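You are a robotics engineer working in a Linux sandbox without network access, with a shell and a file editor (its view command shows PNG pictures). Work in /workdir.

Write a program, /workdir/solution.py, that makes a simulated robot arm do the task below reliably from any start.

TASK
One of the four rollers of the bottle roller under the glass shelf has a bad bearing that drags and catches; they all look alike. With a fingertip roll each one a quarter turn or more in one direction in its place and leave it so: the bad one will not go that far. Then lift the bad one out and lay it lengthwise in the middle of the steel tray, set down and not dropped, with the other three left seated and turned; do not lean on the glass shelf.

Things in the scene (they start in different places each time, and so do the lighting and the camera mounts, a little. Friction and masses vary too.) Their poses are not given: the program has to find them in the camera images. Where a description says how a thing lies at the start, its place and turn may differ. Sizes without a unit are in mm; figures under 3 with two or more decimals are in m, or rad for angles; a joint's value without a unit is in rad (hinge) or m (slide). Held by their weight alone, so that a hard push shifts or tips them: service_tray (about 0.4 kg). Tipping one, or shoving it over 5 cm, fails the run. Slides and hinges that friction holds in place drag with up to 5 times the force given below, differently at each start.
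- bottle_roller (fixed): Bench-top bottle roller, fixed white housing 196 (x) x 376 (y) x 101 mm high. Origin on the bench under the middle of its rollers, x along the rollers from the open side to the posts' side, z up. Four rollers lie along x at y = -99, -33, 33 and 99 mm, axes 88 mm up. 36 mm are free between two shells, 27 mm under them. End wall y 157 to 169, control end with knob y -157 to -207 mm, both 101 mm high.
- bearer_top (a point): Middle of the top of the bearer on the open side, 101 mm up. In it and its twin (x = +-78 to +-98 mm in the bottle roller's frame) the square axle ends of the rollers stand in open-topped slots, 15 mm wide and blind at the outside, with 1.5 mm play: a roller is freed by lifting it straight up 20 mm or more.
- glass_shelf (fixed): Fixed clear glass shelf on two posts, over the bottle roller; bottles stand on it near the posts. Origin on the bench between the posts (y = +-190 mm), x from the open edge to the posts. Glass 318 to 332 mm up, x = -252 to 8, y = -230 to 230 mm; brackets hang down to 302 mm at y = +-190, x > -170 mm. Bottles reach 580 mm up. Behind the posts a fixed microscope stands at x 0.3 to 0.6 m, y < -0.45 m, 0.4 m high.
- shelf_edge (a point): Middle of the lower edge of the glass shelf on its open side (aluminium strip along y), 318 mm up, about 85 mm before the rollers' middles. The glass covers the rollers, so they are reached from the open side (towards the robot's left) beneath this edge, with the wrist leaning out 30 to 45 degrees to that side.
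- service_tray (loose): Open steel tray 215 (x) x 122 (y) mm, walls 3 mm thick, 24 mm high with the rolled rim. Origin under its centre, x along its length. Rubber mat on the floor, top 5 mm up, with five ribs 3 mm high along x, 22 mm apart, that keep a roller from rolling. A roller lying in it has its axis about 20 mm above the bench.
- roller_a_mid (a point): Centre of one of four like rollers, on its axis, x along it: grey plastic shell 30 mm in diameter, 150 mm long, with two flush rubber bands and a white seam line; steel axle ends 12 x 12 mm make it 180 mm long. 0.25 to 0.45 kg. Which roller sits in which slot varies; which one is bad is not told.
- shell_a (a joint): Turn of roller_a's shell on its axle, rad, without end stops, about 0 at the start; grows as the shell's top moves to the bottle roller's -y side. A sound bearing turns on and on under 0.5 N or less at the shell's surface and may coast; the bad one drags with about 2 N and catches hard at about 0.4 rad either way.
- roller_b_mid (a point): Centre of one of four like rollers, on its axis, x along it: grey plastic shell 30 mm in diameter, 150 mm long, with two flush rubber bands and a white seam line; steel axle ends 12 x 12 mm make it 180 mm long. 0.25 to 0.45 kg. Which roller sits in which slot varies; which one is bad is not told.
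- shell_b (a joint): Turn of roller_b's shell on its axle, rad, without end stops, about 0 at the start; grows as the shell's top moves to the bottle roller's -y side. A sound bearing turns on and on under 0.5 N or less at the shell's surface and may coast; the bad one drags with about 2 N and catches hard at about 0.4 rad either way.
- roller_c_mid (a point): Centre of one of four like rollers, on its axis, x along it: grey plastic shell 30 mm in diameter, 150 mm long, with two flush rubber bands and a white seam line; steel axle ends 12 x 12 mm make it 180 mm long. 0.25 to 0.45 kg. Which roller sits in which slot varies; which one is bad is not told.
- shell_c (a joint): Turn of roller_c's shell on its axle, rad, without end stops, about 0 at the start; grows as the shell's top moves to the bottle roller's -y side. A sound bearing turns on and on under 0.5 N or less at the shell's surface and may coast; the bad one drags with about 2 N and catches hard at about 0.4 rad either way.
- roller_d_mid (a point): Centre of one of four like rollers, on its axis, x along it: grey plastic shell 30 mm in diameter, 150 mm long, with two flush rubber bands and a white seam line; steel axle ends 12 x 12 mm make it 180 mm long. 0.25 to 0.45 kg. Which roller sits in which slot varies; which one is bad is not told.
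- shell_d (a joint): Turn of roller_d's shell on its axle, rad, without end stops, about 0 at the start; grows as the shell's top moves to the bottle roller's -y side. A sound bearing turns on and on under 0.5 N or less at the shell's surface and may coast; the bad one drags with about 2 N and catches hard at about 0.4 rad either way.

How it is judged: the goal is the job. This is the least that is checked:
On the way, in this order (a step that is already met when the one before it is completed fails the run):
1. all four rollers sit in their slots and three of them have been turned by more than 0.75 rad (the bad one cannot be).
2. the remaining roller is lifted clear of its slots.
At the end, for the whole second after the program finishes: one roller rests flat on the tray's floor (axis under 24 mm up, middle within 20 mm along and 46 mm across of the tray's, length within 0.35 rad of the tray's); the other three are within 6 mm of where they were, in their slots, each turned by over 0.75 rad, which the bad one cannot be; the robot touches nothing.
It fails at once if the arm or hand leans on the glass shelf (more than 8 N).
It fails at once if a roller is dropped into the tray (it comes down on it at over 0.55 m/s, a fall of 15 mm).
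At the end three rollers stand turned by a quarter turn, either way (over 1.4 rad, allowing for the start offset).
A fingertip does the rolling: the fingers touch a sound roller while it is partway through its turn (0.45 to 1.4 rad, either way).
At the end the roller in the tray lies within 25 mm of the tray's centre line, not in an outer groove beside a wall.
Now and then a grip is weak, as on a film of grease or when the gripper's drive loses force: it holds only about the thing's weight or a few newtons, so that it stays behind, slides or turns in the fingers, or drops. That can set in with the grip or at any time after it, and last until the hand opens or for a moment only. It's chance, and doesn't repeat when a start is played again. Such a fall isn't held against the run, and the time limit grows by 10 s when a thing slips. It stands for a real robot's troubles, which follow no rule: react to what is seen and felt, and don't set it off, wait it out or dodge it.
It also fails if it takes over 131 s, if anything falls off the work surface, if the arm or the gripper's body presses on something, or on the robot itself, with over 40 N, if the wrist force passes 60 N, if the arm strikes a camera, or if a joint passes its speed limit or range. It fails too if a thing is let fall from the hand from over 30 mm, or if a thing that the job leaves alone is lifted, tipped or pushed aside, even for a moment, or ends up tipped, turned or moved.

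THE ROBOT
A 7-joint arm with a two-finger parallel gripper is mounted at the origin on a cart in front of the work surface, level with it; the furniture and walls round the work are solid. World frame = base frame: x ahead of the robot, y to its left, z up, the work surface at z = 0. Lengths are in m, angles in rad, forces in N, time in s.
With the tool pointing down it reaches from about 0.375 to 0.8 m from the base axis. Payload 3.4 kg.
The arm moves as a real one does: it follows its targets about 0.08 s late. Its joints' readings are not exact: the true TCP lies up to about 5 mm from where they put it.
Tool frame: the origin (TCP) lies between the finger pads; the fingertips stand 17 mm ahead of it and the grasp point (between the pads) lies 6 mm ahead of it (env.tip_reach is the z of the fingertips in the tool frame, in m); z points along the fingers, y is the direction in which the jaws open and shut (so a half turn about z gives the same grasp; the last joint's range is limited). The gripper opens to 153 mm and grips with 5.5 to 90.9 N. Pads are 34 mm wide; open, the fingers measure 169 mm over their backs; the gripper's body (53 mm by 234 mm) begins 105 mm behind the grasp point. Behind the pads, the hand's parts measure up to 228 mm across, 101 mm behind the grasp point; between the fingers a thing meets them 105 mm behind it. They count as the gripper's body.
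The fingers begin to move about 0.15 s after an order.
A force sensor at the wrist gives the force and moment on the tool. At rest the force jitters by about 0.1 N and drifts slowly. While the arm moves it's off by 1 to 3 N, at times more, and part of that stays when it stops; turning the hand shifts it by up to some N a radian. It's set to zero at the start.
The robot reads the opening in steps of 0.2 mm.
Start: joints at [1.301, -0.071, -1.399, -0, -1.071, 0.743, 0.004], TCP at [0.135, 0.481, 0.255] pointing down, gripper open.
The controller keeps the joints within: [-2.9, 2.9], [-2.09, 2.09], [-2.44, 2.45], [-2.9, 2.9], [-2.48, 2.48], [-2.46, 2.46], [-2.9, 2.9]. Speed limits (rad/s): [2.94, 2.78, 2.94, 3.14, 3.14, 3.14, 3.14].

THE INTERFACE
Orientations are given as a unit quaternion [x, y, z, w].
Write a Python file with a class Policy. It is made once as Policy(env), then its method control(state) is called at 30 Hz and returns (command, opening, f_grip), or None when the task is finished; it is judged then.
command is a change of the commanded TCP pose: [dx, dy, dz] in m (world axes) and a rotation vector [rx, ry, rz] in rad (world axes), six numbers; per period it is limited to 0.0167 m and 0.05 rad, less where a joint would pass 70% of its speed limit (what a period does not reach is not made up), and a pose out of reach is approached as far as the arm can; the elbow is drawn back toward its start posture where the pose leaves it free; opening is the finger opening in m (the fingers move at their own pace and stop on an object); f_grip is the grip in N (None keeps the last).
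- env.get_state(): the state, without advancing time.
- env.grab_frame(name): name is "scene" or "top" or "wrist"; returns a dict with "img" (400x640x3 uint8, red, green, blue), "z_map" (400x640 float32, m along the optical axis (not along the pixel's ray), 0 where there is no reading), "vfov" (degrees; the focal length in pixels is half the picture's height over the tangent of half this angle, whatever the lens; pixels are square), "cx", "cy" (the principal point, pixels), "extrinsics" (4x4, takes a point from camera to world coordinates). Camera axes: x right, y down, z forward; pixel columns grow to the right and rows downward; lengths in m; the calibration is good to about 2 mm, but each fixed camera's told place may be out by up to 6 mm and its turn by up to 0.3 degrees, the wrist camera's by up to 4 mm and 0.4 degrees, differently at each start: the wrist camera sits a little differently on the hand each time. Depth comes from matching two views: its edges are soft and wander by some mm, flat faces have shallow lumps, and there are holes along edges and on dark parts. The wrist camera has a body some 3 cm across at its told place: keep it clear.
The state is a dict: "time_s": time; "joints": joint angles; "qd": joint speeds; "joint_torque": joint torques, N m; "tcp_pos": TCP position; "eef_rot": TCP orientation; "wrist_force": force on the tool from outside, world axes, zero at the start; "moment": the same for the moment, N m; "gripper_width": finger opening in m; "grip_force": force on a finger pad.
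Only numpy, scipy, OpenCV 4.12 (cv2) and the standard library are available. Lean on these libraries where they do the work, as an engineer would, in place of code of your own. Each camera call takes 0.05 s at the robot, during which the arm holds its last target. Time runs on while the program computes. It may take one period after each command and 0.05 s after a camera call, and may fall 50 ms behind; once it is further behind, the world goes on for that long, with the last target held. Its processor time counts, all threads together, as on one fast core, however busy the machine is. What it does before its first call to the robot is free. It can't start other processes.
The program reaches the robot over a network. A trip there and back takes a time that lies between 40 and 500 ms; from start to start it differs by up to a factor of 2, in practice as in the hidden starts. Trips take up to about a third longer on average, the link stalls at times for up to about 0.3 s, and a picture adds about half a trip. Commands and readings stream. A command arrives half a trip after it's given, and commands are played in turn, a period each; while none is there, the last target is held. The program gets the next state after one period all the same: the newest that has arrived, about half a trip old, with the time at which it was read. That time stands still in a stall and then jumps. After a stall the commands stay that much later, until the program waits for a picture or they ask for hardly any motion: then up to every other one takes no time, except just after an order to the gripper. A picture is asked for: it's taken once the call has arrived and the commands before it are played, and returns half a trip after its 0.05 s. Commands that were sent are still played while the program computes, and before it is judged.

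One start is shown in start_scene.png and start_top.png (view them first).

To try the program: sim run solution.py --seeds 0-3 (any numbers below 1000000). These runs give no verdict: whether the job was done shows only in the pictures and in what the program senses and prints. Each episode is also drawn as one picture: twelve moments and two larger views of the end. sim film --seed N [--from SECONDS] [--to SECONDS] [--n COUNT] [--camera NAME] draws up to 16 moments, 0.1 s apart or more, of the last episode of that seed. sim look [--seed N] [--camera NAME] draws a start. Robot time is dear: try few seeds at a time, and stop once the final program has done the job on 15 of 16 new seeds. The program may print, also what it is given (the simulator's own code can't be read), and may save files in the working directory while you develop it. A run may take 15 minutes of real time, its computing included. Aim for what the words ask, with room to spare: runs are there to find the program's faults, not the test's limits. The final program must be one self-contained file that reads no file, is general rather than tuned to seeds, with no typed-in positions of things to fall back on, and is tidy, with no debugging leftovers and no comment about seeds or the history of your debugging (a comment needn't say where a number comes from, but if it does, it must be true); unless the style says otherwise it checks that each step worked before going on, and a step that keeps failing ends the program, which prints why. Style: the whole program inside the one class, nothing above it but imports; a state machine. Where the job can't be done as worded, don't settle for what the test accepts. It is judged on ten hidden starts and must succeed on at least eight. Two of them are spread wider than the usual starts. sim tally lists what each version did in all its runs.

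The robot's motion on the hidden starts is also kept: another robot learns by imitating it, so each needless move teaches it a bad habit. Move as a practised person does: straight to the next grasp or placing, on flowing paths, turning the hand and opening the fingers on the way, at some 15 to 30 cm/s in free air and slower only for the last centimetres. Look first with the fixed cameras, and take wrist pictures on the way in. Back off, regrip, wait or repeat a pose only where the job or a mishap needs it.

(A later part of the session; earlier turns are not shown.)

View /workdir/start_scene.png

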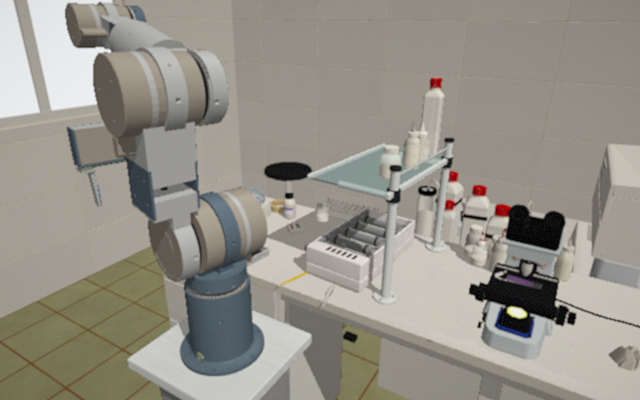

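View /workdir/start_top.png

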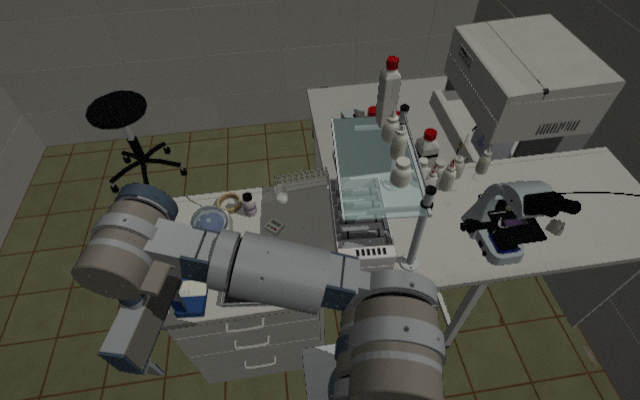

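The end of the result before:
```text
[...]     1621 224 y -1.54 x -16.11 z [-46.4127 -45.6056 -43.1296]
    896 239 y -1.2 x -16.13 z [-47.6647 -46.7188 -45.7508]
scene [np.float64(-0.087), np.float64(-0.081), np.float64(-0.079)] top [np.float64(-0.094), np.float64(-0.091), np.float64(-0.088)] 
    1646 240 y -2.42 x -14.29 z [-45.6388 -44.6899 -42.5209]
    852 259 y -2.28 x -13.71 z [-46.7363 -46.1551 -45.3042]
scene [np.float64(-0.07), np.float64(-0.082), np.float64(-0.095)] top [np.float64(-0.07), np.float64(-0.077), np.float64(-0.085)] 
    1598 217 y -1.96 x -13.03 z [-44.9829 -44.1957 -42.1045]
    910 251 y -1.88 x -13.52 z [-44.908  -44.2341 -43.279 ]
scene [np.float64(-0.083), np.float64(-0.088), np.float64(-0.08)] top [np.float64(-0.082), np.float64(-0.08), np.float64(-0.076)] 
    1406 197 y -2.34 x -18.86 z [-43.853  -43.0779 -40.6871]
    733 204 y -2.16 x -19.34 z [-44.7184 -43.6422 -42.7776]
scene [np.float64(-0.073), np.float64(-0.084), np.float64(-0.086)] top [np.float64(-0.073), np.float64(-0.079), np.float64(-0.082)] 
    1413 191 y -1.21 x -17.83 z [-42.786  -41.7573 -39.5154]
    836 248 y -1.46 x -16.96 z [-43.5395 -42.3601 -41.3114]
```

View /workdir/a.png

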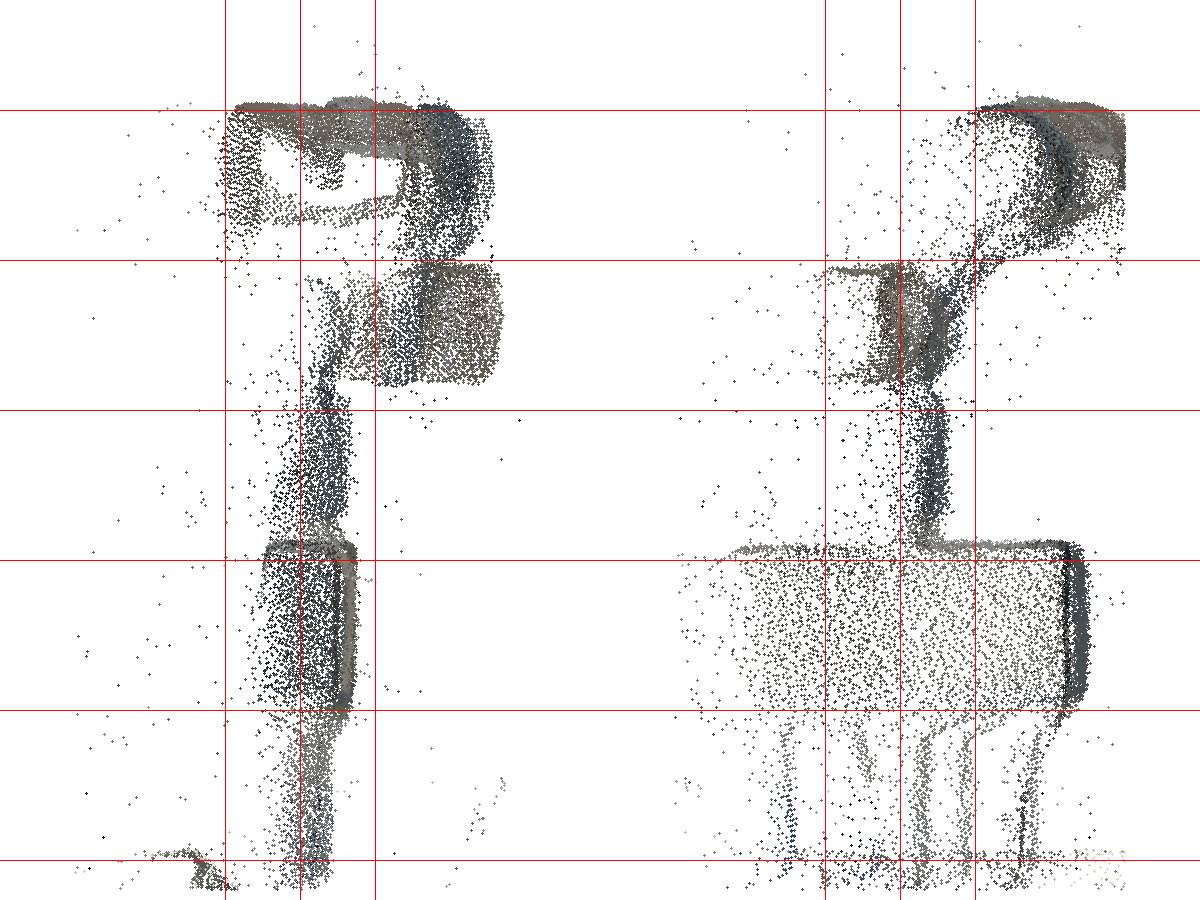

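```bash
cd /workdir; cat > solution.py <<'E'
import itertools

import cv2
import numpy as np
from scipy.optimize import least_squares
from scipy.spatial import cKDTree
from scipy.spatial.transform import Rotation


class Policy:
    """Finds the bottle roller's bad roller with a fingertip and lays it in the tray.

    A state machine: each state is a generator that yields one TCP target per
    period and returns the name of the next state. Poses are 4x4 matrices, and
    lengths are in m. The fingers always lean, so their lowest part is one corner
    of the fingertips; hand poses are planned by the place of that corner.
    """

    RATE = 30
    TRIES = 4                       # entries into one step before giving up

    # Bottle roller, in its own frame. The slots are in the order of the stroke.
    SLOTS = (0.099, 0.033, -0.033, -0.099)
    AXIS_Z, RADIUS, HALF_SHELL = 0.088, 0.015, 0.075
    HOUSING = ((-0.098, -0.207, -0.1), (0.098, 0.169, 0.101))
    WELL = ((-0.078, -0.157, 0.046), (0.078, 0.157, 1.0))
    SHELF_Z = 0.318

    # Tray, in its own frame.
    RIM = (0.106, 0.0595)           # half sizes along the middle of the rim
    GROOVE_Y, LYING_Z = 0.011, 0.020

    # Hand, in the tool frame.
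    PAD_HALF_WIDTH, PAD_HEEL, FINGER = 0.017, -0.0445, 0.009
    BODY = ((-0.027, -0.117, -0.215), (0.027, 0.117, -0.095))
    WRIST = ((-0.04, -0.04, -0.40), (0.04, 0.04, -0.215))
    STIFFNESS = 2400.0              # N/m of commanded depth at the fingertip

    # How the job is done.
    LEAN = np.radians(40)
    STROKE_X, STROKE_FORCE, STROKE_SPEED = -0.025, 7.0, 0.06
    BITE = 0.010                    # fingertip corner below a held roller's axis
    GRASP_OPENING, GRIP = 0.054, 60.0
    CARRY_Z, HOVER_Z = 0.126, 0.058
    FAST, NEAR, SLOW, TURN_RATE = 0.26, 0.12, 0.03, 0.8
    BUMP = 22.0                     # N of unexpected force that stops a move

    def __init__(self, env):
        cv2.setNumThreads(1)
        self.env = env
        self.corner = np.array([-self.PAD_HALF_WIDTH, 0.0, env.tip_reach])
        self.housing_templates = self.make_templates(
            self.housing_template, -np.pi / 2 + np.arange(-0.7, 0.71, 0.1), 0.006, 44)
        self.tray_templates = self.make_templates(
            self.tray_template, -np.pi + np.arange(0, np.pi, 0.09), 0.005, 29)
        self.states = {
            "survey": self.survey, "find_tray": self.find_tray, "align": self.align,
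            "roll": self.roll, "judge": self.judge, "grasp": self.grasp,
            "lift": self.lift, "carry": self.carry, "set_down": self.set_down,
            "release": self.release, "search": self.search}
        self.entries = dict.fromkeys(self.states, 0)
        self.step = self.survey()
        self.state = self.target = self.opening = None
        self.grip = 20.0
        self.mount = None               # wrist camera in the tool frame, as told
        self.mount_error = np.zeros(3)
        self.housing = self.tray = self.shelf = self.clutter = None
        self.stroke_z = self.AXIS_Z + self.RADIUS - self.STROKE_FORCE / self.STIFFNESS
        self.pending = list(range(4))   # rollers still to be stroked
        self.seam_start = [0.0] * 4
        self.turn, self.drag = [0.0] * 4, [0.0] * 4
        self.bad = None                 # slot number of the bad roller
        self.roller = None              # its pose in the world
        self.held = None                # its pose in the tool frame
        self.obstacles = np.empty((0, 3))
        self.trace = []

    def control(self, state):
        self.state = state
        if self.target is None:
            self.target, self.opening = self.tcp(), state["gripper_width"]
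        self.trace.append(np.r_[state["tcp_pos"], state["wrist_force"]])
        while True:
            try:
                goal = next(self.step)
                break
            except StopIteration as end:
                name = end.value
            if name is None:
                return None
            self.entries[name] += 1
            if self.entries[name] > self.TRIES:
                return self.give_up(f"the step '{name}' keeps failing")
            self.step = self.states[name]()
        turn = Rotation.from_matrix(goal[:3, :3] @ self.target[:3, :3].T).as_rotvec()
        command = np.r_[goal[:3, 3] - self.target[:3, 3], turn]
        self.target = goal
        return command, self.opening, self.grip

    @staticmethod
    def give_up(reason):
        print("Stopped:", reason)

    # ------------------------------------------------------------------ states

    def survey(self):
        """Find the bottle roller and the shelf, and calibrate the wrist camera."""
        points = self.cloud(self.env.grab_frame("scene"), 1)
        top = points[np.abs(points[:, 2] - 0.1) < 0.015]
        guess = self.match([top], self.housing_templates, self.target[:2, 3] * 0 + [0.55, 0.0], 0.55)
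        self.housing, share = self.fit_housing(points, guess, 0.02)
        if share < 0.6:
            yield self.target
            return "survey"
        self.housing[2, 3] = 0.0
        local = self.into(self.housing, points)
        glass = local[(np.abs(local[:, 2] - 0.327) < 0.012) & (np.abs(local[:, :2]) < 0.18).all(1)]
        edge = min(np.percentile(glass[:, 0], 1), -0.085) if len(glass) > 200 else -0.1
        self.shelf = self.out_of(self.housing, np.array(
            [(x, y, self.SHELF_Z) for x in edge + np.arange(0, 0.2, 0.02)
             for y in np.arange(-0.24, 0.25, 0.02)]))
        self.calibrate(self.env.grab_frame("wrist"))
        return "find_tray"

    def find_tray(self):
        """On the way in, look down at the bench on the bottle roller's open side."""
        base = self.pose(self.housing[:3, 3], -np.pi / 2)
        x, y = ((-0.42, -0.13), (-0.34, 0.0), (-0.52, -0.08), (-0.30, -0.15))[
            self.entries["find_tray"] - 1]
        view = base @ self.hand((x, y, 0.26), np.radians(17))
        if not (yield from self.move((view, self.FAST))):
            return self.give_up("bumped into something on the way in")
        points = self.cloud(self.look())
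        self.tray = self.locate_tray(points)
        if self.tray is None:
            return "find_tray"
        self.clutter = points[points[:, 2] > 0.035]
        return "align"

    def align(self):
        """Close the fingers and take a close look at the rollers and their seams."""
        self.opening = 0.0
        view = self.housing @ self.hand((-0.095, 0.045, 0.155), self.LEAN)
        if not (yield from self.move((view, self.FAST))):
            return self.give_up("bumped into something on the way to the rollers")
        frame = self.look()
        housing, share = self.fit_housing(self.cloud(frame), self.housing, 0.015)
        if share < 0.8:
            return "align"
        self.housing = housing
        for slot in self.pending:
            seam, _ = self.read_seam(frame, slot)
            if seam is not None and abs(seam) < 0.4:
                self.seam_start[slot] = seam
        return "roll"

    def roll(self):
        """Stroke the fingertip over the rollers, two at a time, and read their seams."""
        def tip(y, z):
            return self.housing @ self.hand((self.STROKE_X, y, z), self.LEAN)

        above = self.AXIS_Z + self.RADIUS + 0.016
        touching = False
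        while self.pending:
            group = [self.pending.pop(0)]
            if self.pending[:1] == [group[0] + 1]:
                group.append(self.pending.pop(0))
            start, end = self.SLOTS[group[0]] + 0.031, self.SLOTS[group[-1]] - 0.028
            path = [] if touching else [(tip(start, above), self.NEAR * 1.5),
                                        (tip(start, self.stroke_z), self.STROKE_SPEED)]
            path.append((tip(end, self.stroke_z), self.STROKE_SPEED))
            touching = self.pending[:1] == [group[-1] + 1]
            path.append((tip(end - 0.009, self.stroke_z) if touching else tip(end - 0.02, above),
                         self.STROKE_SPEED))
            self.trace = []
            if not (yield from self.move(*path, limit=40.0)):
                yield from self.move((self.raised(0.02), self.NEAR), limit=np.inf)
                return self.give_up("the fingertip jammed on a roller")
            frame = self.look()
            presses = []
            for slot in group:
                press, self.drag[slot] = self.read_forces(slot)
                presses.append(press)
                seam, seen_to = self.read_seam(frame, slot)
                self.turn[slot] = (max(seen_to, np.pi / 2) if seam is None
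                                   else seam - self.seam_start[slot])
            self.stroke_z += np.clip((np.mean(presses) - self.STROKE_FORCE) / self.STIFFNESS,
                                     -0.003, 0.003)
        return "judge"

    def judge(self):
        """The bad roller is the only one that stayed short of a quarter turn."""
        short = [slot for slot in range(4) if self.turn[slot] < np.pi / 2]
        dragged = int(np.argmax(self.drag))
        if short == [dragged] or (len(short) == 1 and self.entries["judge"] > 1):
            if self.turn[short[0]] < 1.0:
                self.bad = short[0]
                self.roller = self.housing @ self.pose((0, self.SLOTS[self.bad], self.AXIS_Z))
                print(f"The roller at y = {self.SLOTS[self.bad]:+.3f} m caught.")
                return "grasp"
        self.pending = short or [dragged]
        self.stroke_z -= 0.001
        return "roll"

    def grasp(self):
        """Take the roller by its middle, from above and from the open side."""
        goal, self.opening = self.plan_grasp()
        self.grip = self.GRIP
        over = self.raised(self.RADIUS + self.BITE + 0.014, goal)
        reach = np.linalg.norm(over[:3, 3] - self.target[:3, 3])
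        if not (yield from self.move((over, min(self.FAST, reach / 0.45)),
                                     (self.raised(0.008, goal), 0.08), (goal, 0.05))):
            yield from self.move((over, self.NEAR), limit=np.inf)
            return "search"
        self.opening = 0.0
        yield from self.until(lambda: self.state["grip_force"] > 0.5 * self.GRIP, 1.6)
        self.held = np.linalg.inv(self.target) @ self.roller
        return "lift" if self.holding() else (yield from self.let_go())

    def lift(self):
        """Lift the roller straight up and see that it came along, level."""
        start, (x, _, z) = self.target, self.into(self.housing, self.roller[:3, 3])
        rise = max(self.CARRY_Z - z, 0.012) if x > -0.2 else max(self.HOVER_Z - z, 0.025)
        lifted = yield from self.move((self.raised(rise), 0.07))
        seen = self.see_held() if lifted else None
        if seen is None:
            if self.holding():
                yield from self.move((start, 0.05), limit=35.0)
            return (yield from self.let_go())
        ends = [[-0.09, 0, 0], [0.09, 0, 0]]
        sag = (self.out_of(self.target @ self.held, np.array(ends))
               - self.out_of(self.target @ seen, np.array(ends)))[:, 2].max()
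        if sag > 0.007:
            yield from self.move((self.raised(sag / 2, start), 0.05), limit=35.0)
            return (yield from self.let_go())
        self.held = seen
        return "carry"

    def carry(self):
        """Draw the roller out from under the shelf and bring it over the tray."""
        hover = self.raised(self.HOVER_Z - self.LYING_Z, self.plan_placing())
        here, there = (self.into(self.housing, (pose @ self.held)[:3, 3])
                       for pose in (self.target, hover))
        path = []
        if here[0] > -0.2:
            shift = np.eye(4)
            shift[:3, 3] = self.housing[:3, 0] * min(-0.09 - here[0], 0.0)
            out = shift @ self.target
            part = np.clip((min(here[0], -0.09) + 0.215) / max(min(here[0], -0.09) - there[0], 1e-3), 0, 1)
            level = self.raised(max(here[2] - there[2], 0.0), hover)
            path = [(out, 0.18), (self.between(out, level, part), 0.2)]
        path.append((hover, 0.18))
        arrived = yield from self.move(*path, check=self.holding)
        if not arrived and self.holding():
            return self.give_up("the roller bumped into something on the way to the tray")
        seen = self.see_held(refit_tray=True) if arrived else None
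        if seen is None:
            return "carry" if self.holding() else (yield from self.let_go())
        self.held = seen
        return "set_down"

    def set_down(self):
        """Lower the roller into a groove until the tray is felt to carry it."""
        goal = self.plan_placing()
        yield from self.wait(0.1)
        hanging = self.force()[2]

        def borne():
            return self.force()[2] - hanging > 3.0

        if not (yield from self.move((self.raised(0.008, goal), 0.08),
                                     (self.raised(-0.0015, goal), self.SLOW))):
            return "release"
        for _ in range(3):
            if (yield from self.until(lambda: borne() or not self.holding(), 0.7)):
                break
            yield from self.move((self.raised(-0.0015), self.SLOW))
        return "release"

    def release(self):
        """Let go, withdraw, and see that the roller lies in the middle of the tray."""
        self.roller = self.target @ self.held
        self.opening = 0.046
        yield from self.until(lambda: self.state["gripper_width"] > 0.036, 1.5)
        yield from self.move((self.raised(0.03), self.NEAR), (self.backed(self.raised(0.04), 0.04), 0.18))
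        roller = self.find_roller(self.look(), self.roller, 0.08)
        if roller is None:
            return "search"
        self.roller = roller
        return self.done() if self.lies_in_tray() else "grasp"

    def search(self):
        """Find the roller again after it has slipped from the fingers."""
        spot = self.into(self.housing, self.roller[:3, 3])
        spot[2] = 0.1 if spot[0] > -0.12 else 0.02
        for dx, dy in ((0, 0), (-0.12, 0), (0, -0.15), (0, 0.15), (0.12, 0)):
            aim = np.minimum(spot + (dx, dy, 0), (0.0, 0.12, 1.0))
            lean = self.LEAN if aim[0] > -0.2 else np.radians(25)
            view = self.backed(self.housing @ self.hand(aim, lean), 0.17)
            if not (yield from self.move((view, self.FAST))):
                return self.give_up("bumped into something while searching for the roller")
            roller = self.find_roller(self.look(), self.roller, 0.6)
            if roller is None:
                continue
            self.roller = roller
            goal, self.opening = self.plan_grasp()
            if self.lies_in_tray():
                return self.done()
            yield from self.move((self.backed(self.raised(0.03, goal), 0.05), self.FAST))
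            roller = self.find_roller(self.look(), self.roller, 0.08)
            if roller is not None:
                self.roller = roller
                return self.done() if self.lies_in_tray() else "grasp"
        return self.give_up("the roller slipped and cannot be found")

    def let_go(self):
        """After a failed hold: open, rise clear of whatever lies below, and search."""
        print("The roller slipped from the grip.")
        self.roller = self.tcp() @ self.held
        self.opening = 0.05
        yield from self.until(lambda: self.state["gripper_width"] > 0.04, 1.5)
        low = self.into(self.housing, self.target[:3, 3])[2]
        if low < 0.135:
            yield from self.move((self.raised(min(0.14 - low, 0.04)), self.NEAR), limit=np.inf)
        return "search"

    @staticmethod
    def done():
        print("Done: the bad roller lies in the tray and the other three are turned.")

    # ------------------------------------------------------------------ motion

    def move(self, *path, limit=BUMP, check=None):
        """Flow through (pose, speed) waypoints. False if a force or the check stops it."""
        origin = Rotation.from_matrix(self.target[:3, :3])
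        knots, times = [np.r_[self.target[:3, 3], 0, 0, 0]], [0.0]
        for pose, speed in path:
            knot = np.r_[pose[:3, 3], (Rotation.from_matrix(pose[:3, :3]) * origin.inv()).as_rotvec()]
            change = knot - knots[-1]
            times.append(times[-1] + max(np.linalg.norm(change[:3]) / max(speed, 1e-3),
                                         np.linalg.norm(change[3:]) / self.TURN_RATE, 1e-3))
            knots.append(knot)
        ramp = int(np.clip(6 + 45 * max(speed for _, speed in path), 7, 18))
        clock = np.arange(-ramp + 2, np.ceil(times[-1] * self.RATE) + ramp) / self.RATE
        window = np.hanning(ramp + 2)[1:-1]
        samples = np.column_stack([
            np.convolve(np.interp(clock, times, column), window / window.sum(), "valid")
            for column in np.array(knots).T])
        rest = self.force()
        for sample in samples:
            if np.linalg.norm(self.force() - rest) > limit or (check and not check()):
                return False
            pose = np.eye(4)
            pose[:3, :3] = (Rotation.from_rotvec(sample[3:]) * origin).as_matrix()
            pose[:3, 3] = sample[:3]
            yield pose
        return True

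    def until(self, condition, timeout):
        for _ in range(round(timeout * self.RATE)):
            if condition():
                return True
            yield self.target
        return False

    def wait(self, seconds):
        yield from self.until(lambda: False, seconds)

    def tcp(self):
        pose = np.eye(4)
        pose[:3, :3] = Rotation.from_quat(self.state["eef_rot"]).as_matrix()
        pose[:3, 3] = self.state["tcp_pos"]
        return pose

    def force(self):
        return np.mean(self.trace[-3:], axis=0)[3:] if self.trace else self.state["wrist_force"]

    def holding(self):
        return 0.026 < self.state["gripper_width"] < 0.036

    # ---------------------------------------------------------------- planning

    def plan_grasp(self):
        """The hand pose and opening for the roller that best keep clear of everything."""
        flip = self.pose((0, 0, 0), np.pi)
        near = self.obstacles[np.linalg.norm(self.obstacles - self.roller[:3, 3], axis=1) < 0.3]
        near = near[self.roller_distance(self.into(self.roller, near)) > 0.005]
        near = near[::1 + len(near) // 4000]
        facing = self.roller[:3, 0] @ self.housing[:3, 0]
        frames = [frame for frame, side in ((self.roller, facing), (self.roller @ flip, -facing))
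                  if side > -0.3]
        best = None
        for frame, lean, shift, opening in itertools.product(
                frames, np.radians([40, 43, 46, 30, 20, 10]), (0.0, -0.02), (self.GRASP_OPENING, 0.04)):
            goal = frame @ self.hand((shift - 0.002, 0, -self.BITE), lean)
            top = self.raised(0.04, goal)
            room = min(self.clearance(top, self.shelf, opening) - 0.018,
                       self.clearance(goal, near, opening) - 0.002,
                       -goal[2, 2] - np.cos(np.radians(55)), 0.0)
            score = room + 0.05 * shift + 0.01 * opening - 0.001 * abs(lean - self.LEAN)
            if best is None or score > best[0]:
                best = score, frame, goal, opening
        _, self.roller, goal, opening = best
        return goal, opening

    def plan_placing(self):
        """The hand pose that lays the held roller level in one of the two middle grooves."""
        tray = self.tray
        if tray[:3, 0] @ self.housing[:3, 0] < 0:
            tray = tray @ self.pose((0, 0, 0), np.pi)
        near = self.clutter[np.linalg.norm(self.clutter - tray[:3, 3], axis=1) < 0.35]
        near = near[::1 + len(near) // 2000]
        here = self.into(tray, (self.target @ self.held)[:3, 3])[1]
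        best = None
        for side, shift, yaw in itertools.product((-1, 1), (0.0, 0.007), (0.0, -0.08, 0.08)):
            goal = (tray @ self.pose((shift, side * self.GROOVE_Y, self.LYING_Z), yaw)
                    @ np.linalg.inv(self.held))
            score = (min(self.clearance(goal, near, 0.046), 0.008) - 0.1 * shift
                     - 0.02 * abs(yaw) + 0.0003 * side * np.sign(here))
            if best is None or score > best[0]:
                best = score, goal
        return best[1]

    def clearance(self, tool, points, opening):
        """Least distance from the points to the fingers, body, wrist and camera."""
        if len(points) < 5:
            return np.inf
        local = self.into(tool, points)
        folded = np.column_stack([local[:, 0], np.abs(local[:, 1]), local[:, 2]])
        distance = np.minimum.reduce([
            self.box(folded, (-self.PAD_HALF_WIDTH, opening / 2, -0.1),
                     (self.PAD_HALF_WIDTH, opening / 2 + self.FINGER, self.corner[2])),
            self.box(local, *self.BODY), self.box(local, *self.WRIST),
            np.linalg.norm(local - self.mount[:3, 3], axis=1) - 0.022])
        return np.partition(distance, 3)[3]     # a few stray points do not count

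    def lies_in_tray(self):
        (x, y, z), axis = self.into(self.tray, self.roller[:3, 3]), self.roller[:3, 0]
        return (abs(x) < 0.016 and abs(y) < 0.02 and z < self.LYING_Z + 0.0035
                and abs(axis @ self.tray[:3, 0]) > np.cos(0.2))

    # -------------------------------------------------------------- perception

    def look(self):
        """A wrist picture whose pose is corrected for the camera's mounting error."""
        frame = dict(self.env.grab_frame("wrist"))
        self.state = self.env.get_state()
        camera = np.array(frame["extrinsics"])
        frame["tool"] = camera @ np.linalg.inv(self.mount)
        camera[:3, 3] -= frame["tool"][:3, :3] @ self.mount_error
        frame["extrinsics"] = camera
        if np.linalg.norm(frame["tool"][:3, 3] - self.target[:3, 3]) > 0.012:
            self.target = frame["tool"]     # the arm did not reach its target
        return frame

    @staticmethod
    def focal(frame):
        return frame["z_map"].shape[0] / 2 / np.tan(np.radians(frame["vfov"]) / 2)

    def point_map(self, frame, stride):
        """World point of every stride-th pixel, and which of them are usable."""
        depth = frame["z_map"][::stride, ::stride]
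        rows, columns = np.indices(depth.shape) * stride
        scale = depth / self.focal(frame)
        points = self.out_of(frame["extrinsics"], np.dstack(
            [(columns - frame["cx"]) * scale, (rows - frame["cy"]) * scale, depth]))
        valid = depth > 0
        if "tool" in frame:
            x, y, z = self.into(frame["tool"], points).transpose(2, 0, 1)
            beyond = np.abs(y) - self.state["gripper_width"] / 2
            valid &= (depth > 0.11) & ~((z < 0.022) & (np.abs(x) < 0.022)
                                        & (beyond > -0.002) & (beyond < 0.016))
        return points, valid

    def cloud(self, frame, stride=2):
        points, valid = self.point_map(frame, stride)
        return points[valid]

    def calibrate(self, frame):
        """Measure the wrist camera's mounting error on the open fingers that it sees."""
        self.mount = np.linalg.inv(self.target) @ frame["extrinsics"]
        points, valid = self.point_map(frame, 1)
        points, colours = self.into(self.target, points[valid]), frame["img"][valid].astype(float)
        half = self.state["gripper_width"] / 2
        errors = []
        for side in (-1, 1):
            mine = (np.abs(points - (0, side * half, -0.02)) < (0.03, 0.02, 0.05)).all(1)
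            finger, colour = points[mine], colours[mine]
            middle = finger[np.abs(finger[:, 2] + 0.02) < 0.015]
            face = middle[np.abs(middle[:, 0]) < 0.008]
            if len(face) < 50:
                continue
            y = np.median(face[:, 1])
            flank = middle[np.abs(side * (middle[:, 1] - y) - 0.005) < 0.002]
            pad = finger[colour[:, 2] > 1.6 * colour[:, 0] + 8]
            errors.append([np.median(flank[:, 0]) + self.PAD_HALF_WIDTH if len(flank) > 20 else 0.0,
                           y - side * half,
                           np.percentile(pad[:, 2], 3) - self.PAD_HEEL if len(pad) > 300 else 0.0])
        if errors:
            self.mount_error = np.clip(np.mean(errors, axis=0), -0.006, 0.006)

    def housing_distance(self, points, without=None):
        """Signed distance to the housing and its rollers, in the housing's frame."""
        slots = np.array([y for slot, y in enumerate(self.SLOTS) if slot != without])
        across = np.abs(points[:, 1:2] - slots).min(1)
        shells = np.maximum(np.hypot(across, points[:, 2] - self.AXIS_Z) - self.RADIUS,
                            np.abs(points[:, 0]) - self.HALF_SHELL)
        return np.minimum(shells, np.maximum(self.box(points, *self.HOUSING),
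                                             -self.box(points, *self.WELL)))

    def roller_distance(self, points):
        """Signed distance to a roller's shell and axle ends, in its own frame."""
        radial, along = np.hypot(points[:, 1], points[:, 2]), np.abs(points[:, 0])
        return np.minimum(np.maximum(radial - self.RADIUS, along - self.HALF_SHELL),
                          np.maximum(radial - 0.007, along - 0.09))

    def rim_distance(self, points):
        """Signed distance to the tray's rim seen from above, in the tray's frame."""
        return (np.abs(points[:, :2]) - self.RIM).max(1)

    def housing_template(self, points):
        points = points + (0, 0, 0.1)
        outside = self.box(points * (1, 1, 0), *self.HOUSING)
        inside = np.where(self.housing_distance(points) < 0.004, 1.0, 0.2)
        return [np.where(outside < 0, inside, -1.0 * (outside < 0.03))]

    def tray_template(self, points):
        """Weights for cells at the height of the rim, of the mat and of the bench."""
        distance = self.rim_distance(points)
        rim, inner = np.abs(distance) < 0.005, distance < -0.012
        outer = (distance > 0.01) & (distance < 0.025)
        return [3.0 * rim - inner - outer, 0.5 * inner, -1.0 * inner - 2.0 * rim]

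    def make_templates(self, template, yaws, cell, half):
        size = 2 * half + 1
        grid = np.c_[(np.indices((size, size)).reshape(2, -1).T - half) * cell, np.zeros(size ** 2)]
        return cell, [(yaw, [np.float32(layer).reshape(size, size) for layer in
                             template(self.into(self.pose((0, 0, 0), yaw), grid))]) for yaw in yaws]

    def match(self, layers, templates, centre, reach):
        """Best place and turn of a template in plan views of the layers of points."""
        cell, turned = templates
        edges = [np.arange(c - reach, c + reach, cell) for c in centre]
        maps = [np.float32(np.histogram2d(*layer[:, :2].T, edges)[0] > 0) for layer in layers]
        best = (-np.inf,)
        for yaw, kernels in turned:
            score = sum(cv2.filter2D(plan, -1, kernel, borderType=cv2.BORDER_CONSTANT)
                        for plan, kernel in zip(maps, kernels))
            _, peak, _, (j, i) = cv2.minMaxLoc(score)
            best = max(best, (peak, edges[0][i] + cell / 2, edges[1][j] + cell / 2, yaw))
        return self.pose((*best[1:3], 0.0), best[3])

    def fit(self, distance, points, guess, free, prior=0.0):
        """Robustly adjust the free ones of (x, y, z, yaw, pitch); gives pose and residuals."""
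        points = self.into(guess, points[::1 + len(points) // 1500])

        def change(values):
            full = np.zeros(5)
            full[free] = values
            return self.pose(full[:3] / 1e3, *full[3:] / 1e2)

        result = least_squares(
            lambda v: np.r_[1e3 * distance(self.into(change(v), points)), prior * v],
            np.zeros(len(free)), loss="cauchy", f_scale=1.5, max_nfev=20, ftol=1e-5)
        return guess @ change(result.x), result.fun[:len(points)] / 1e3

    def fit_housing(self, points, guess, band):
        """The housing's pose, and the share of nearby points that agree with it."""
        local = self.into(guess, points)
        near = (local[:, 2] > 0.03) & (np.abs(local) < (0.13, 0.24, 0.13)).all(1)
        points = points[near][np.abs(self.housing_distance(local[near])) < band]
        if len(points) < 500:
            return guess, 0.0
        pose, residuals = self.fit(self.housing_distance, points, guess, [0, 1, 2, 3])
        return pose, np.mean(np.abs(residuals) < 0.004)

    def locate_tray(self, points):
        """The tray's pose from its rim, or None if too little of the rim is seen."""
        points = points[self.into(self.housing, points)[:, 0] < -0.105]
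        bench = points[np.abs(points[:, 2]) < 0.012]
        if len(bench) < 500:
            return None
        level = np.percentile(bench[:, 2], 40)
        height = points[:, 2] - level
        layers = [points[(height > low) & (height < high)]
                  for low, high in ((0.012, 0.028), (0.003, 0.012), (-0.005, 0.003))]
        tray = self.match(layers, self.tray_templates, np.median(bench[:, :2], axis=0), 0.36)
        tray[2, 3] = level
        tray, rim = self.fit_rim(points, tray, 0.014)
        sides = [len(np.unique(np.round(rim[sign * rim[:, axis] > self.RIM[axis] - 0.005, 1 - axis] / 0.01)))
                 for axis in (0, 1) for sign in (-1, 1)]
        return tray if max(sides[:2]) >= 7 and min(sides[2:]) >= 9 else None

    def fit_rim(self, points, tray, band):
        """The tray's pose refined on its rim, and the rim's points in its frame."""
        local = self.into(tray, points)
        rim = points[(np.abs(local[:, 2] - 0.022) < 0.008) & (np.abs(self.rim_distance(local)) < band)]
        if len(rim) > 100:
            tray, _ = self.fit(self.rim_distance, rim, tray, [0, 1, 3], prior=1.0)
        return tray, self.into(tray, rim)

    def read_seam(self, frame, slot):
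        """The angle of a shell's white seam (None if unseen), and the largest angle in view."""
        angles, along = np.meshgrid(np.arange(-1.2, 2.6, 0.03), np.linspace(-0.04, 0.03, 24), indexing="ij")
        normals = np.dstack([0 * angles, -np.sin(angles), np.cos(angles)])
        surface = np.dstack([along, 0 * along + self.SLOTS[slot], 0 * along + self.AXIS_Z]) + self.RADIUS * normals
        camera = np.linalg.inv(self.housing) @ frame["extrinsics"]
        x, y, z = self.into(camera, surface).transpose(2, 0, 1)
        u, v = (np.float32(self.focal(frame) * a / z + frame[c]) for a, c in ((x, "cx"), (y, "cy")))
        sight = (camera[:3, 3] - surface) * (0, 1, 1)
        facing = (sight * normals).sum(2) / np.linalg.norm(sight, axis=2)
        depth = cv2.remap(frame["z_map"], u, v, cv2.INTER_NEAREST)
        visible = (facing > 0.25) & (np.abs(depth - z) < 0.012)
        grey = cv2.remap(cv2.cvtColor(frame["img"], cv2.COLOR_RGB2GRAY), u, v, cv2.INTER_LINEAR)
        rows = np.flatnonzero(visible.sum(1) >= 6)
        if len(rows) < 20:
            return 0.0, 0.0
        profile = np.ma.median(np.ma.array(grey, mask=~visible, dtype=float)[rows], axis=1).data + 5
        ridge = profile[6:-6] / np.maximum(profile[:-12], profile[12:])
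        angles = angles[rows[6:-6], 0]
        return (angles[ridge.argmax()] if ridge.max() > 1.3 else None), angles[-1]

    def read_forces(self, slot):
        """How hard the last stroke pressed on a roller's top, and how hard that dragged."""
        trace = np.array(self.trace)
        position = self.into(self.housing, trace[:, :3])
        offset, force = position[:, 1] - self.SLOTS[slot], trace[:, 3:] @ self.housing[:3, :3]
        before, on_top = (offset > 0.021) & (offset < 0.036), np.abs(offset) < 0.008
        if not (before.any() and on_top.any()):
            return self.STROKE_FORCE, 0.0
        _, drag, press = np.median(force[on_top], axis=0) - np.median(force[before], axis=0)
        return press, drag

    def find_roller(self, frame, around, reach):
        """Pose of the bad roller within reach of an earlier pose, or None.

        One radius below the surface, all points of a shell fall on its axis: the
        roller is the best straight line through such points.
        """
        grid, valid = self.point_map(frame, 2)
        self.obstacles = grid[valid]
        normals = np.cross(np.roll(grid, -2, 0) - np.roll(grid, 2, 0),
                           np.roll(grid, -2, 1) - np.roll(grid, 2, 1))
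        whole = cv2.erode(np.uint8(valid), cv2.getStructuringElement(cv2.MORPH_CROSS, (5, 5))) > 0
        loose = valid & (grid[..., 2] > 0.011) & (np.linalg.norm(grid - around[:3, 3], axis=2) < reach + 0.09)
        loose[loose] = self.housing_distance(self.into(self.housing, grid[loose]), self.bad) > 0.003
        points, normals = grid[loose], normals[loose & whole]
        normals /= np.linalg.norm(normals, axis=1, keepdims=True) + 1e-12
        cores = grid[loose & whole] - self.RADIUS * normals
        keep = slice(None, None, 1 + len(cores) // 4000)
        cores, normals = cores[keep], normals[keep]
        if len(cores) < 60:
            return None
        crowd = cKDTree(cores).query_ball_point(cores, 0.004, return_length=True)
        pairs = np.random.default_rng(0).choice(len(cores), (600, 2), p=crowd ** 2 / np.sum(crowd ** 2))
        spans = np.linalg.norm(cores[pairs[:, 0]] - cores[pairs[:, 1]], axis=1)
        best = np.zeros(len(cores), bool)
        for a, b in pairs[(spans > 0.03) & (spans < 0.14)][:80]:
            axis = (cores[b] - cores[a]) / np.linalg.norm(cores[b] - cores[a])
            offset = cores - (cores[a] + cores[b]) / 2
            along = offset @ axis
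            agree = (((offset ** 2).sum(1) - along ** 2 < 0.003 ** 2) & (np.abs(along) < 0.13)
                     & (np.abs(normals @ axis) < 0.3))
            if (agree.sum() > best.sum() and abs(axis[2]) < 0.85
                    and np.linalg.norm(normals[agree].mean(0)) < 0.93):
                best = agree
        if best.sum() < 30:
            return None
        centre = cores[best].mean(0)
        axis = np.linalg.svd(cores[best] - centre, full_matrices=False)[2][0]
        axis *= np.sign(axis @ (centre - frame["extrinsics"][:3, 3]))
        pose = self.pose(centre, np.arctan2(axis[1], axis[0]), -np.arcsin(axis[2]))
        local = self.into(pose, points)
        shell = (np.abs(np.hypot(local[:, 1], local[:, 2]) - self.RADIUS) < 0.002) & (np.abs(local[:, 0]) < 0.13)
        if shell.sum() < 30:
            return None
        first, last = np.percentile(local[shell, 0], [0.3, 99.7])
        pose = pose @ self.pose(((first + last) / 2 if last - first > 0.14 else first + self.HALF_SHELL, 0, 0))
        near = points[np.abs(self.roller_distance(self.into(pose, points))) < 0.006]
        pose, residuals = self.fit(self.roller_distance, near, pose, [0, 1, 2, 3, 4], prior=0.3)
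        if last - first < 0.05 or np.mean(np.abs(residuals) < 0.002) < 0.6:
            return None
        axis = pose[:3, 0]
        return self.pose(pose[:3, 3], np.arctan2(axis[1], axis[0]), -np.arcsin(axis[2]))

    def see_held(self, refit_tray=False):
        """The roller's pose in the tool frame as the wrist camera sees it, or None."""
        frame = self.look()
        roller = self.find_roller(frame, frame["tool"] @ self.held, 0.02) if self.holding() else None
        if roller is None:
            return None
        if refit_tray:
            free = self.roller_distance(self.into(roller, self.obstacles)) > 0.006
            self.tray, _ = self.fit_rim(self.obstacles[free], self.tray, 0.008)
        seen = np.linalg.inv(frame["tool"]) @ roller
        axis = seen[:3, 0] * np.sign(seen[:3, 0] @ self.held[:3, 0])
        # The pads keep the axis in the plane midway between them.
        return self.pose(seen[:3, 3] * (1, 0, 1), 0.0, -np.arctan2(axis[2], axis[0])) @ np.diag([1.0, -1, -1, 1])

    # ---------------------------------------------------------------- geometry

    @staticmethod
    def pose(position, yaw=0.0, pitch=0.0):
        pose = np.eye(4)
        pose[:3, :3] = Rotation.from_euler("ZY", [yaw, pitch]).as_matrix()
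        pose[:3, 3] = position
        return pose

    def hand(self, corner, lean):
        """Tool pose with the fingertips' low corner at a point and the wrist leaning to -x."""
        pose = self.pose((0, 0, 0), 0.0, -lean) @ np.diag([1.0, -1, -1, 1])
        pose[:3, 3] = corner - pose[:3, :3] @ self.corner
        return pose

    def raised(self, height, pose=None):
        return self.pose((0, 0, height)) @ (self.target if pose is None else pose)

    def backed(self, pose, distance):
        return pose @ self.pose((0, 0, -distance))

    @staticmethod
    def between(first, second, part):
        pose = first + part * (second - first)
        turn = Rotation.from_matrix(second[:3, :3] @ first[:3, :3].T)
        pose[:3, :3] = (turn ** part).as_matrix() @ first[:3, :3]
        return pose

    @staticmethod
    def into(pose, points):
        return (points - pose[:3, 3]) @ pose[:3, :3]

    @staticmethod
    def out_of(pose, points):
        return points @ pose[:3, :3].T + pose[:3, 3]

    @staticmethod
    def box(points, low, high):
        """Signed distance to an axis-aligned box."""
        excess = np.maximum(np.subtract(low, points), np.subtract(points, high))
        return np.linalg.norm(np.maximum(excess, 0), axis=1) + np.minimum(excess.max(1), 0)
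E
cat > dbg.txt <<'E'

import pickle,time
np.set_printoptions(precision=4,suppress=True,linewidth=200)
_P=Policy
class Policy(_P):
    def __init__(s,env):
        super().__init__(env); s.L=[]; s.F=[]; s.cur='survey'
        for k,f in list(s.states.items()):
            s.states[k]=(lambda k,f: (lambda: (s.enter(k),f())[1]))(k,f)
    def enter(s,k):
        s.cur=k; print('%.1f %s'%(s.state['time_s'],k),end=' | ')
        if k=='align': print('H',s.housing[:2,3],round(np.arctan2(s.housing[1,0],s.housing[0,0]),2),'edge %.3f'%s.into(s.housing,s.shelf)[0,0],'tray',s.tray[:3,3],round(np.arctan2(s.tray[1,0],s.tray[0,0]),2),'err',s.mount_error*1e3)
        if k=='judge': print('\n turn',np.array(s.turn).round(2),'drag',np.array(s.drag).round(1),'start',np.array(s.seam_start).round(2),'z %.4f'%s.stroke_z)
        if k in('lift','carry','set_down'): print('held',s.held[:3,3]*1e3,'lean %.1f'%np.degrees(np.arctan2(s.held[2,0],s.held[0,0])),'w %.4f'%s.state['gripper_width'],'F',s.force().round(1),'tray',s.tray[:2,3])
        if k=='release': print('F',s.force().round(1),'cmd in tray',s.into(s.tray,(s.target@s.held)[:3,3])*1e3,'clear %.3f'%s.clearance(s.target,s.clutter,.046))
    def read_forces(s,slot):
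        r=super().read_forces(slot); print('f%d %.1f/%.1f'%(slot,*r),end=' '); return r
    def lies_in_tray(s):
        print('in tray',s.into(s.tray,s.roller[:3,3])*1e3,s.roller[:3,0]@s.tray[:3,:3]); return super().lies_in_tray()
    def look(s):
        f=super().look(); s.F.append((s.cur,f,dict(s.state),s.housing,s.tray,s.held,s.bad)); return f
    def control(s,st):
        r=super().control(st); s.L.append((s.cur,dict(st),s.target,s.opening))
        if r is None:
            n='d/r_%d.pkl'%(time.time()*1000%1e8); print(n); pickle.dump((s.L,s.F,s.mount),open(n,'wb'))
        return r
E
cat solution.py dbg.txt > dev.py; sim run dev.py --seeds 0-1
```

```text
seed 0: stopped at 13.89 s: the program stopped with an error, or used up its computing time (13.89 s, 0.05 s of it while the program computed)
  peaks (forces smoothed over 0.04 s; joint_speed as a share of its limit): {'wrist_N': 10.26, 'joint_speed': 0.21}
  printed:
    Traceback (most recent call last):
      File "/workdir/dev.py", line 763, in control
        r=super().control(st); s.L.append((s.cur,dict(st),s.target,s.opening))
      File "/workdir/dev.py", line 85, in control
        goal = next(self.step)
    TypeError: 'str' object is not an iterator
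    0.0 find_tray | 3.5 align | H [ 0.5697 -0.0901] -1.38 edge -0.089 tray [0.4607 0.1669 0.0016] -1.7 err [ 3.0613 -2.3963 -0.914 ]
    6.1 roll | f0 5.7/0.3 f1 6.6/1.3 f2 5.2/-0.1 f3 5.6/4.9 13.7 judge | 
     turn [1.8  1.57 1.77 0.06] drag [ 0.3  1.3 -0.1  4.9] start [0.09 0.12 0.06 0.09] z 0.0991
    The roller at y = -0.099 m caught.
seed 1: stopped at 13.85 s: the program stopped with an error, or used up its computing time (13.85 s, 0.15 s of it while the program computed)
  peaks (forces smoothed over 0.04 s; joint_speed as a share of its limit): {'wrist_N': 11.46, 'joint_speed': 0.21}
  printed:
    Traceback (most recent call last):
      File "/workdir/dev.py", line 763, in control
        r=super().control(st); s.L.append((s.cur,dict(st),s.target,s.opening))
      File "/workdir/dev.py", line 85, in control
        goal = next(self.step)
    TypeError: 'str' object is not an iterator
    0.0 find_tray | 3.4 align | H [ 0.5457 -0.0894] -1.43 edge -0.085 tray [0.5449 0.1701 0.0018] -1.41 err [ 2.4636  1.5363 -1.153 ]
    6.0 roll | f0 2.6/4.9 f1 7.3/1.7 f2 6.6/1.0 f3 8.0/1.1 13.7 judge | 
     turn [0.18 1.57 1.77 1.57] drag [4.9 1.7 1.  1.1] start [-0.06 -0.03  0.06  0.15] z 0.0994
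    The roller at y = +0.099 m caught.
seed 0 drawn, picture: /workdir/pics/film_9_0.png
seed 1 drawn, picture: /workdir/pics/film_9_1.png
2 run
```

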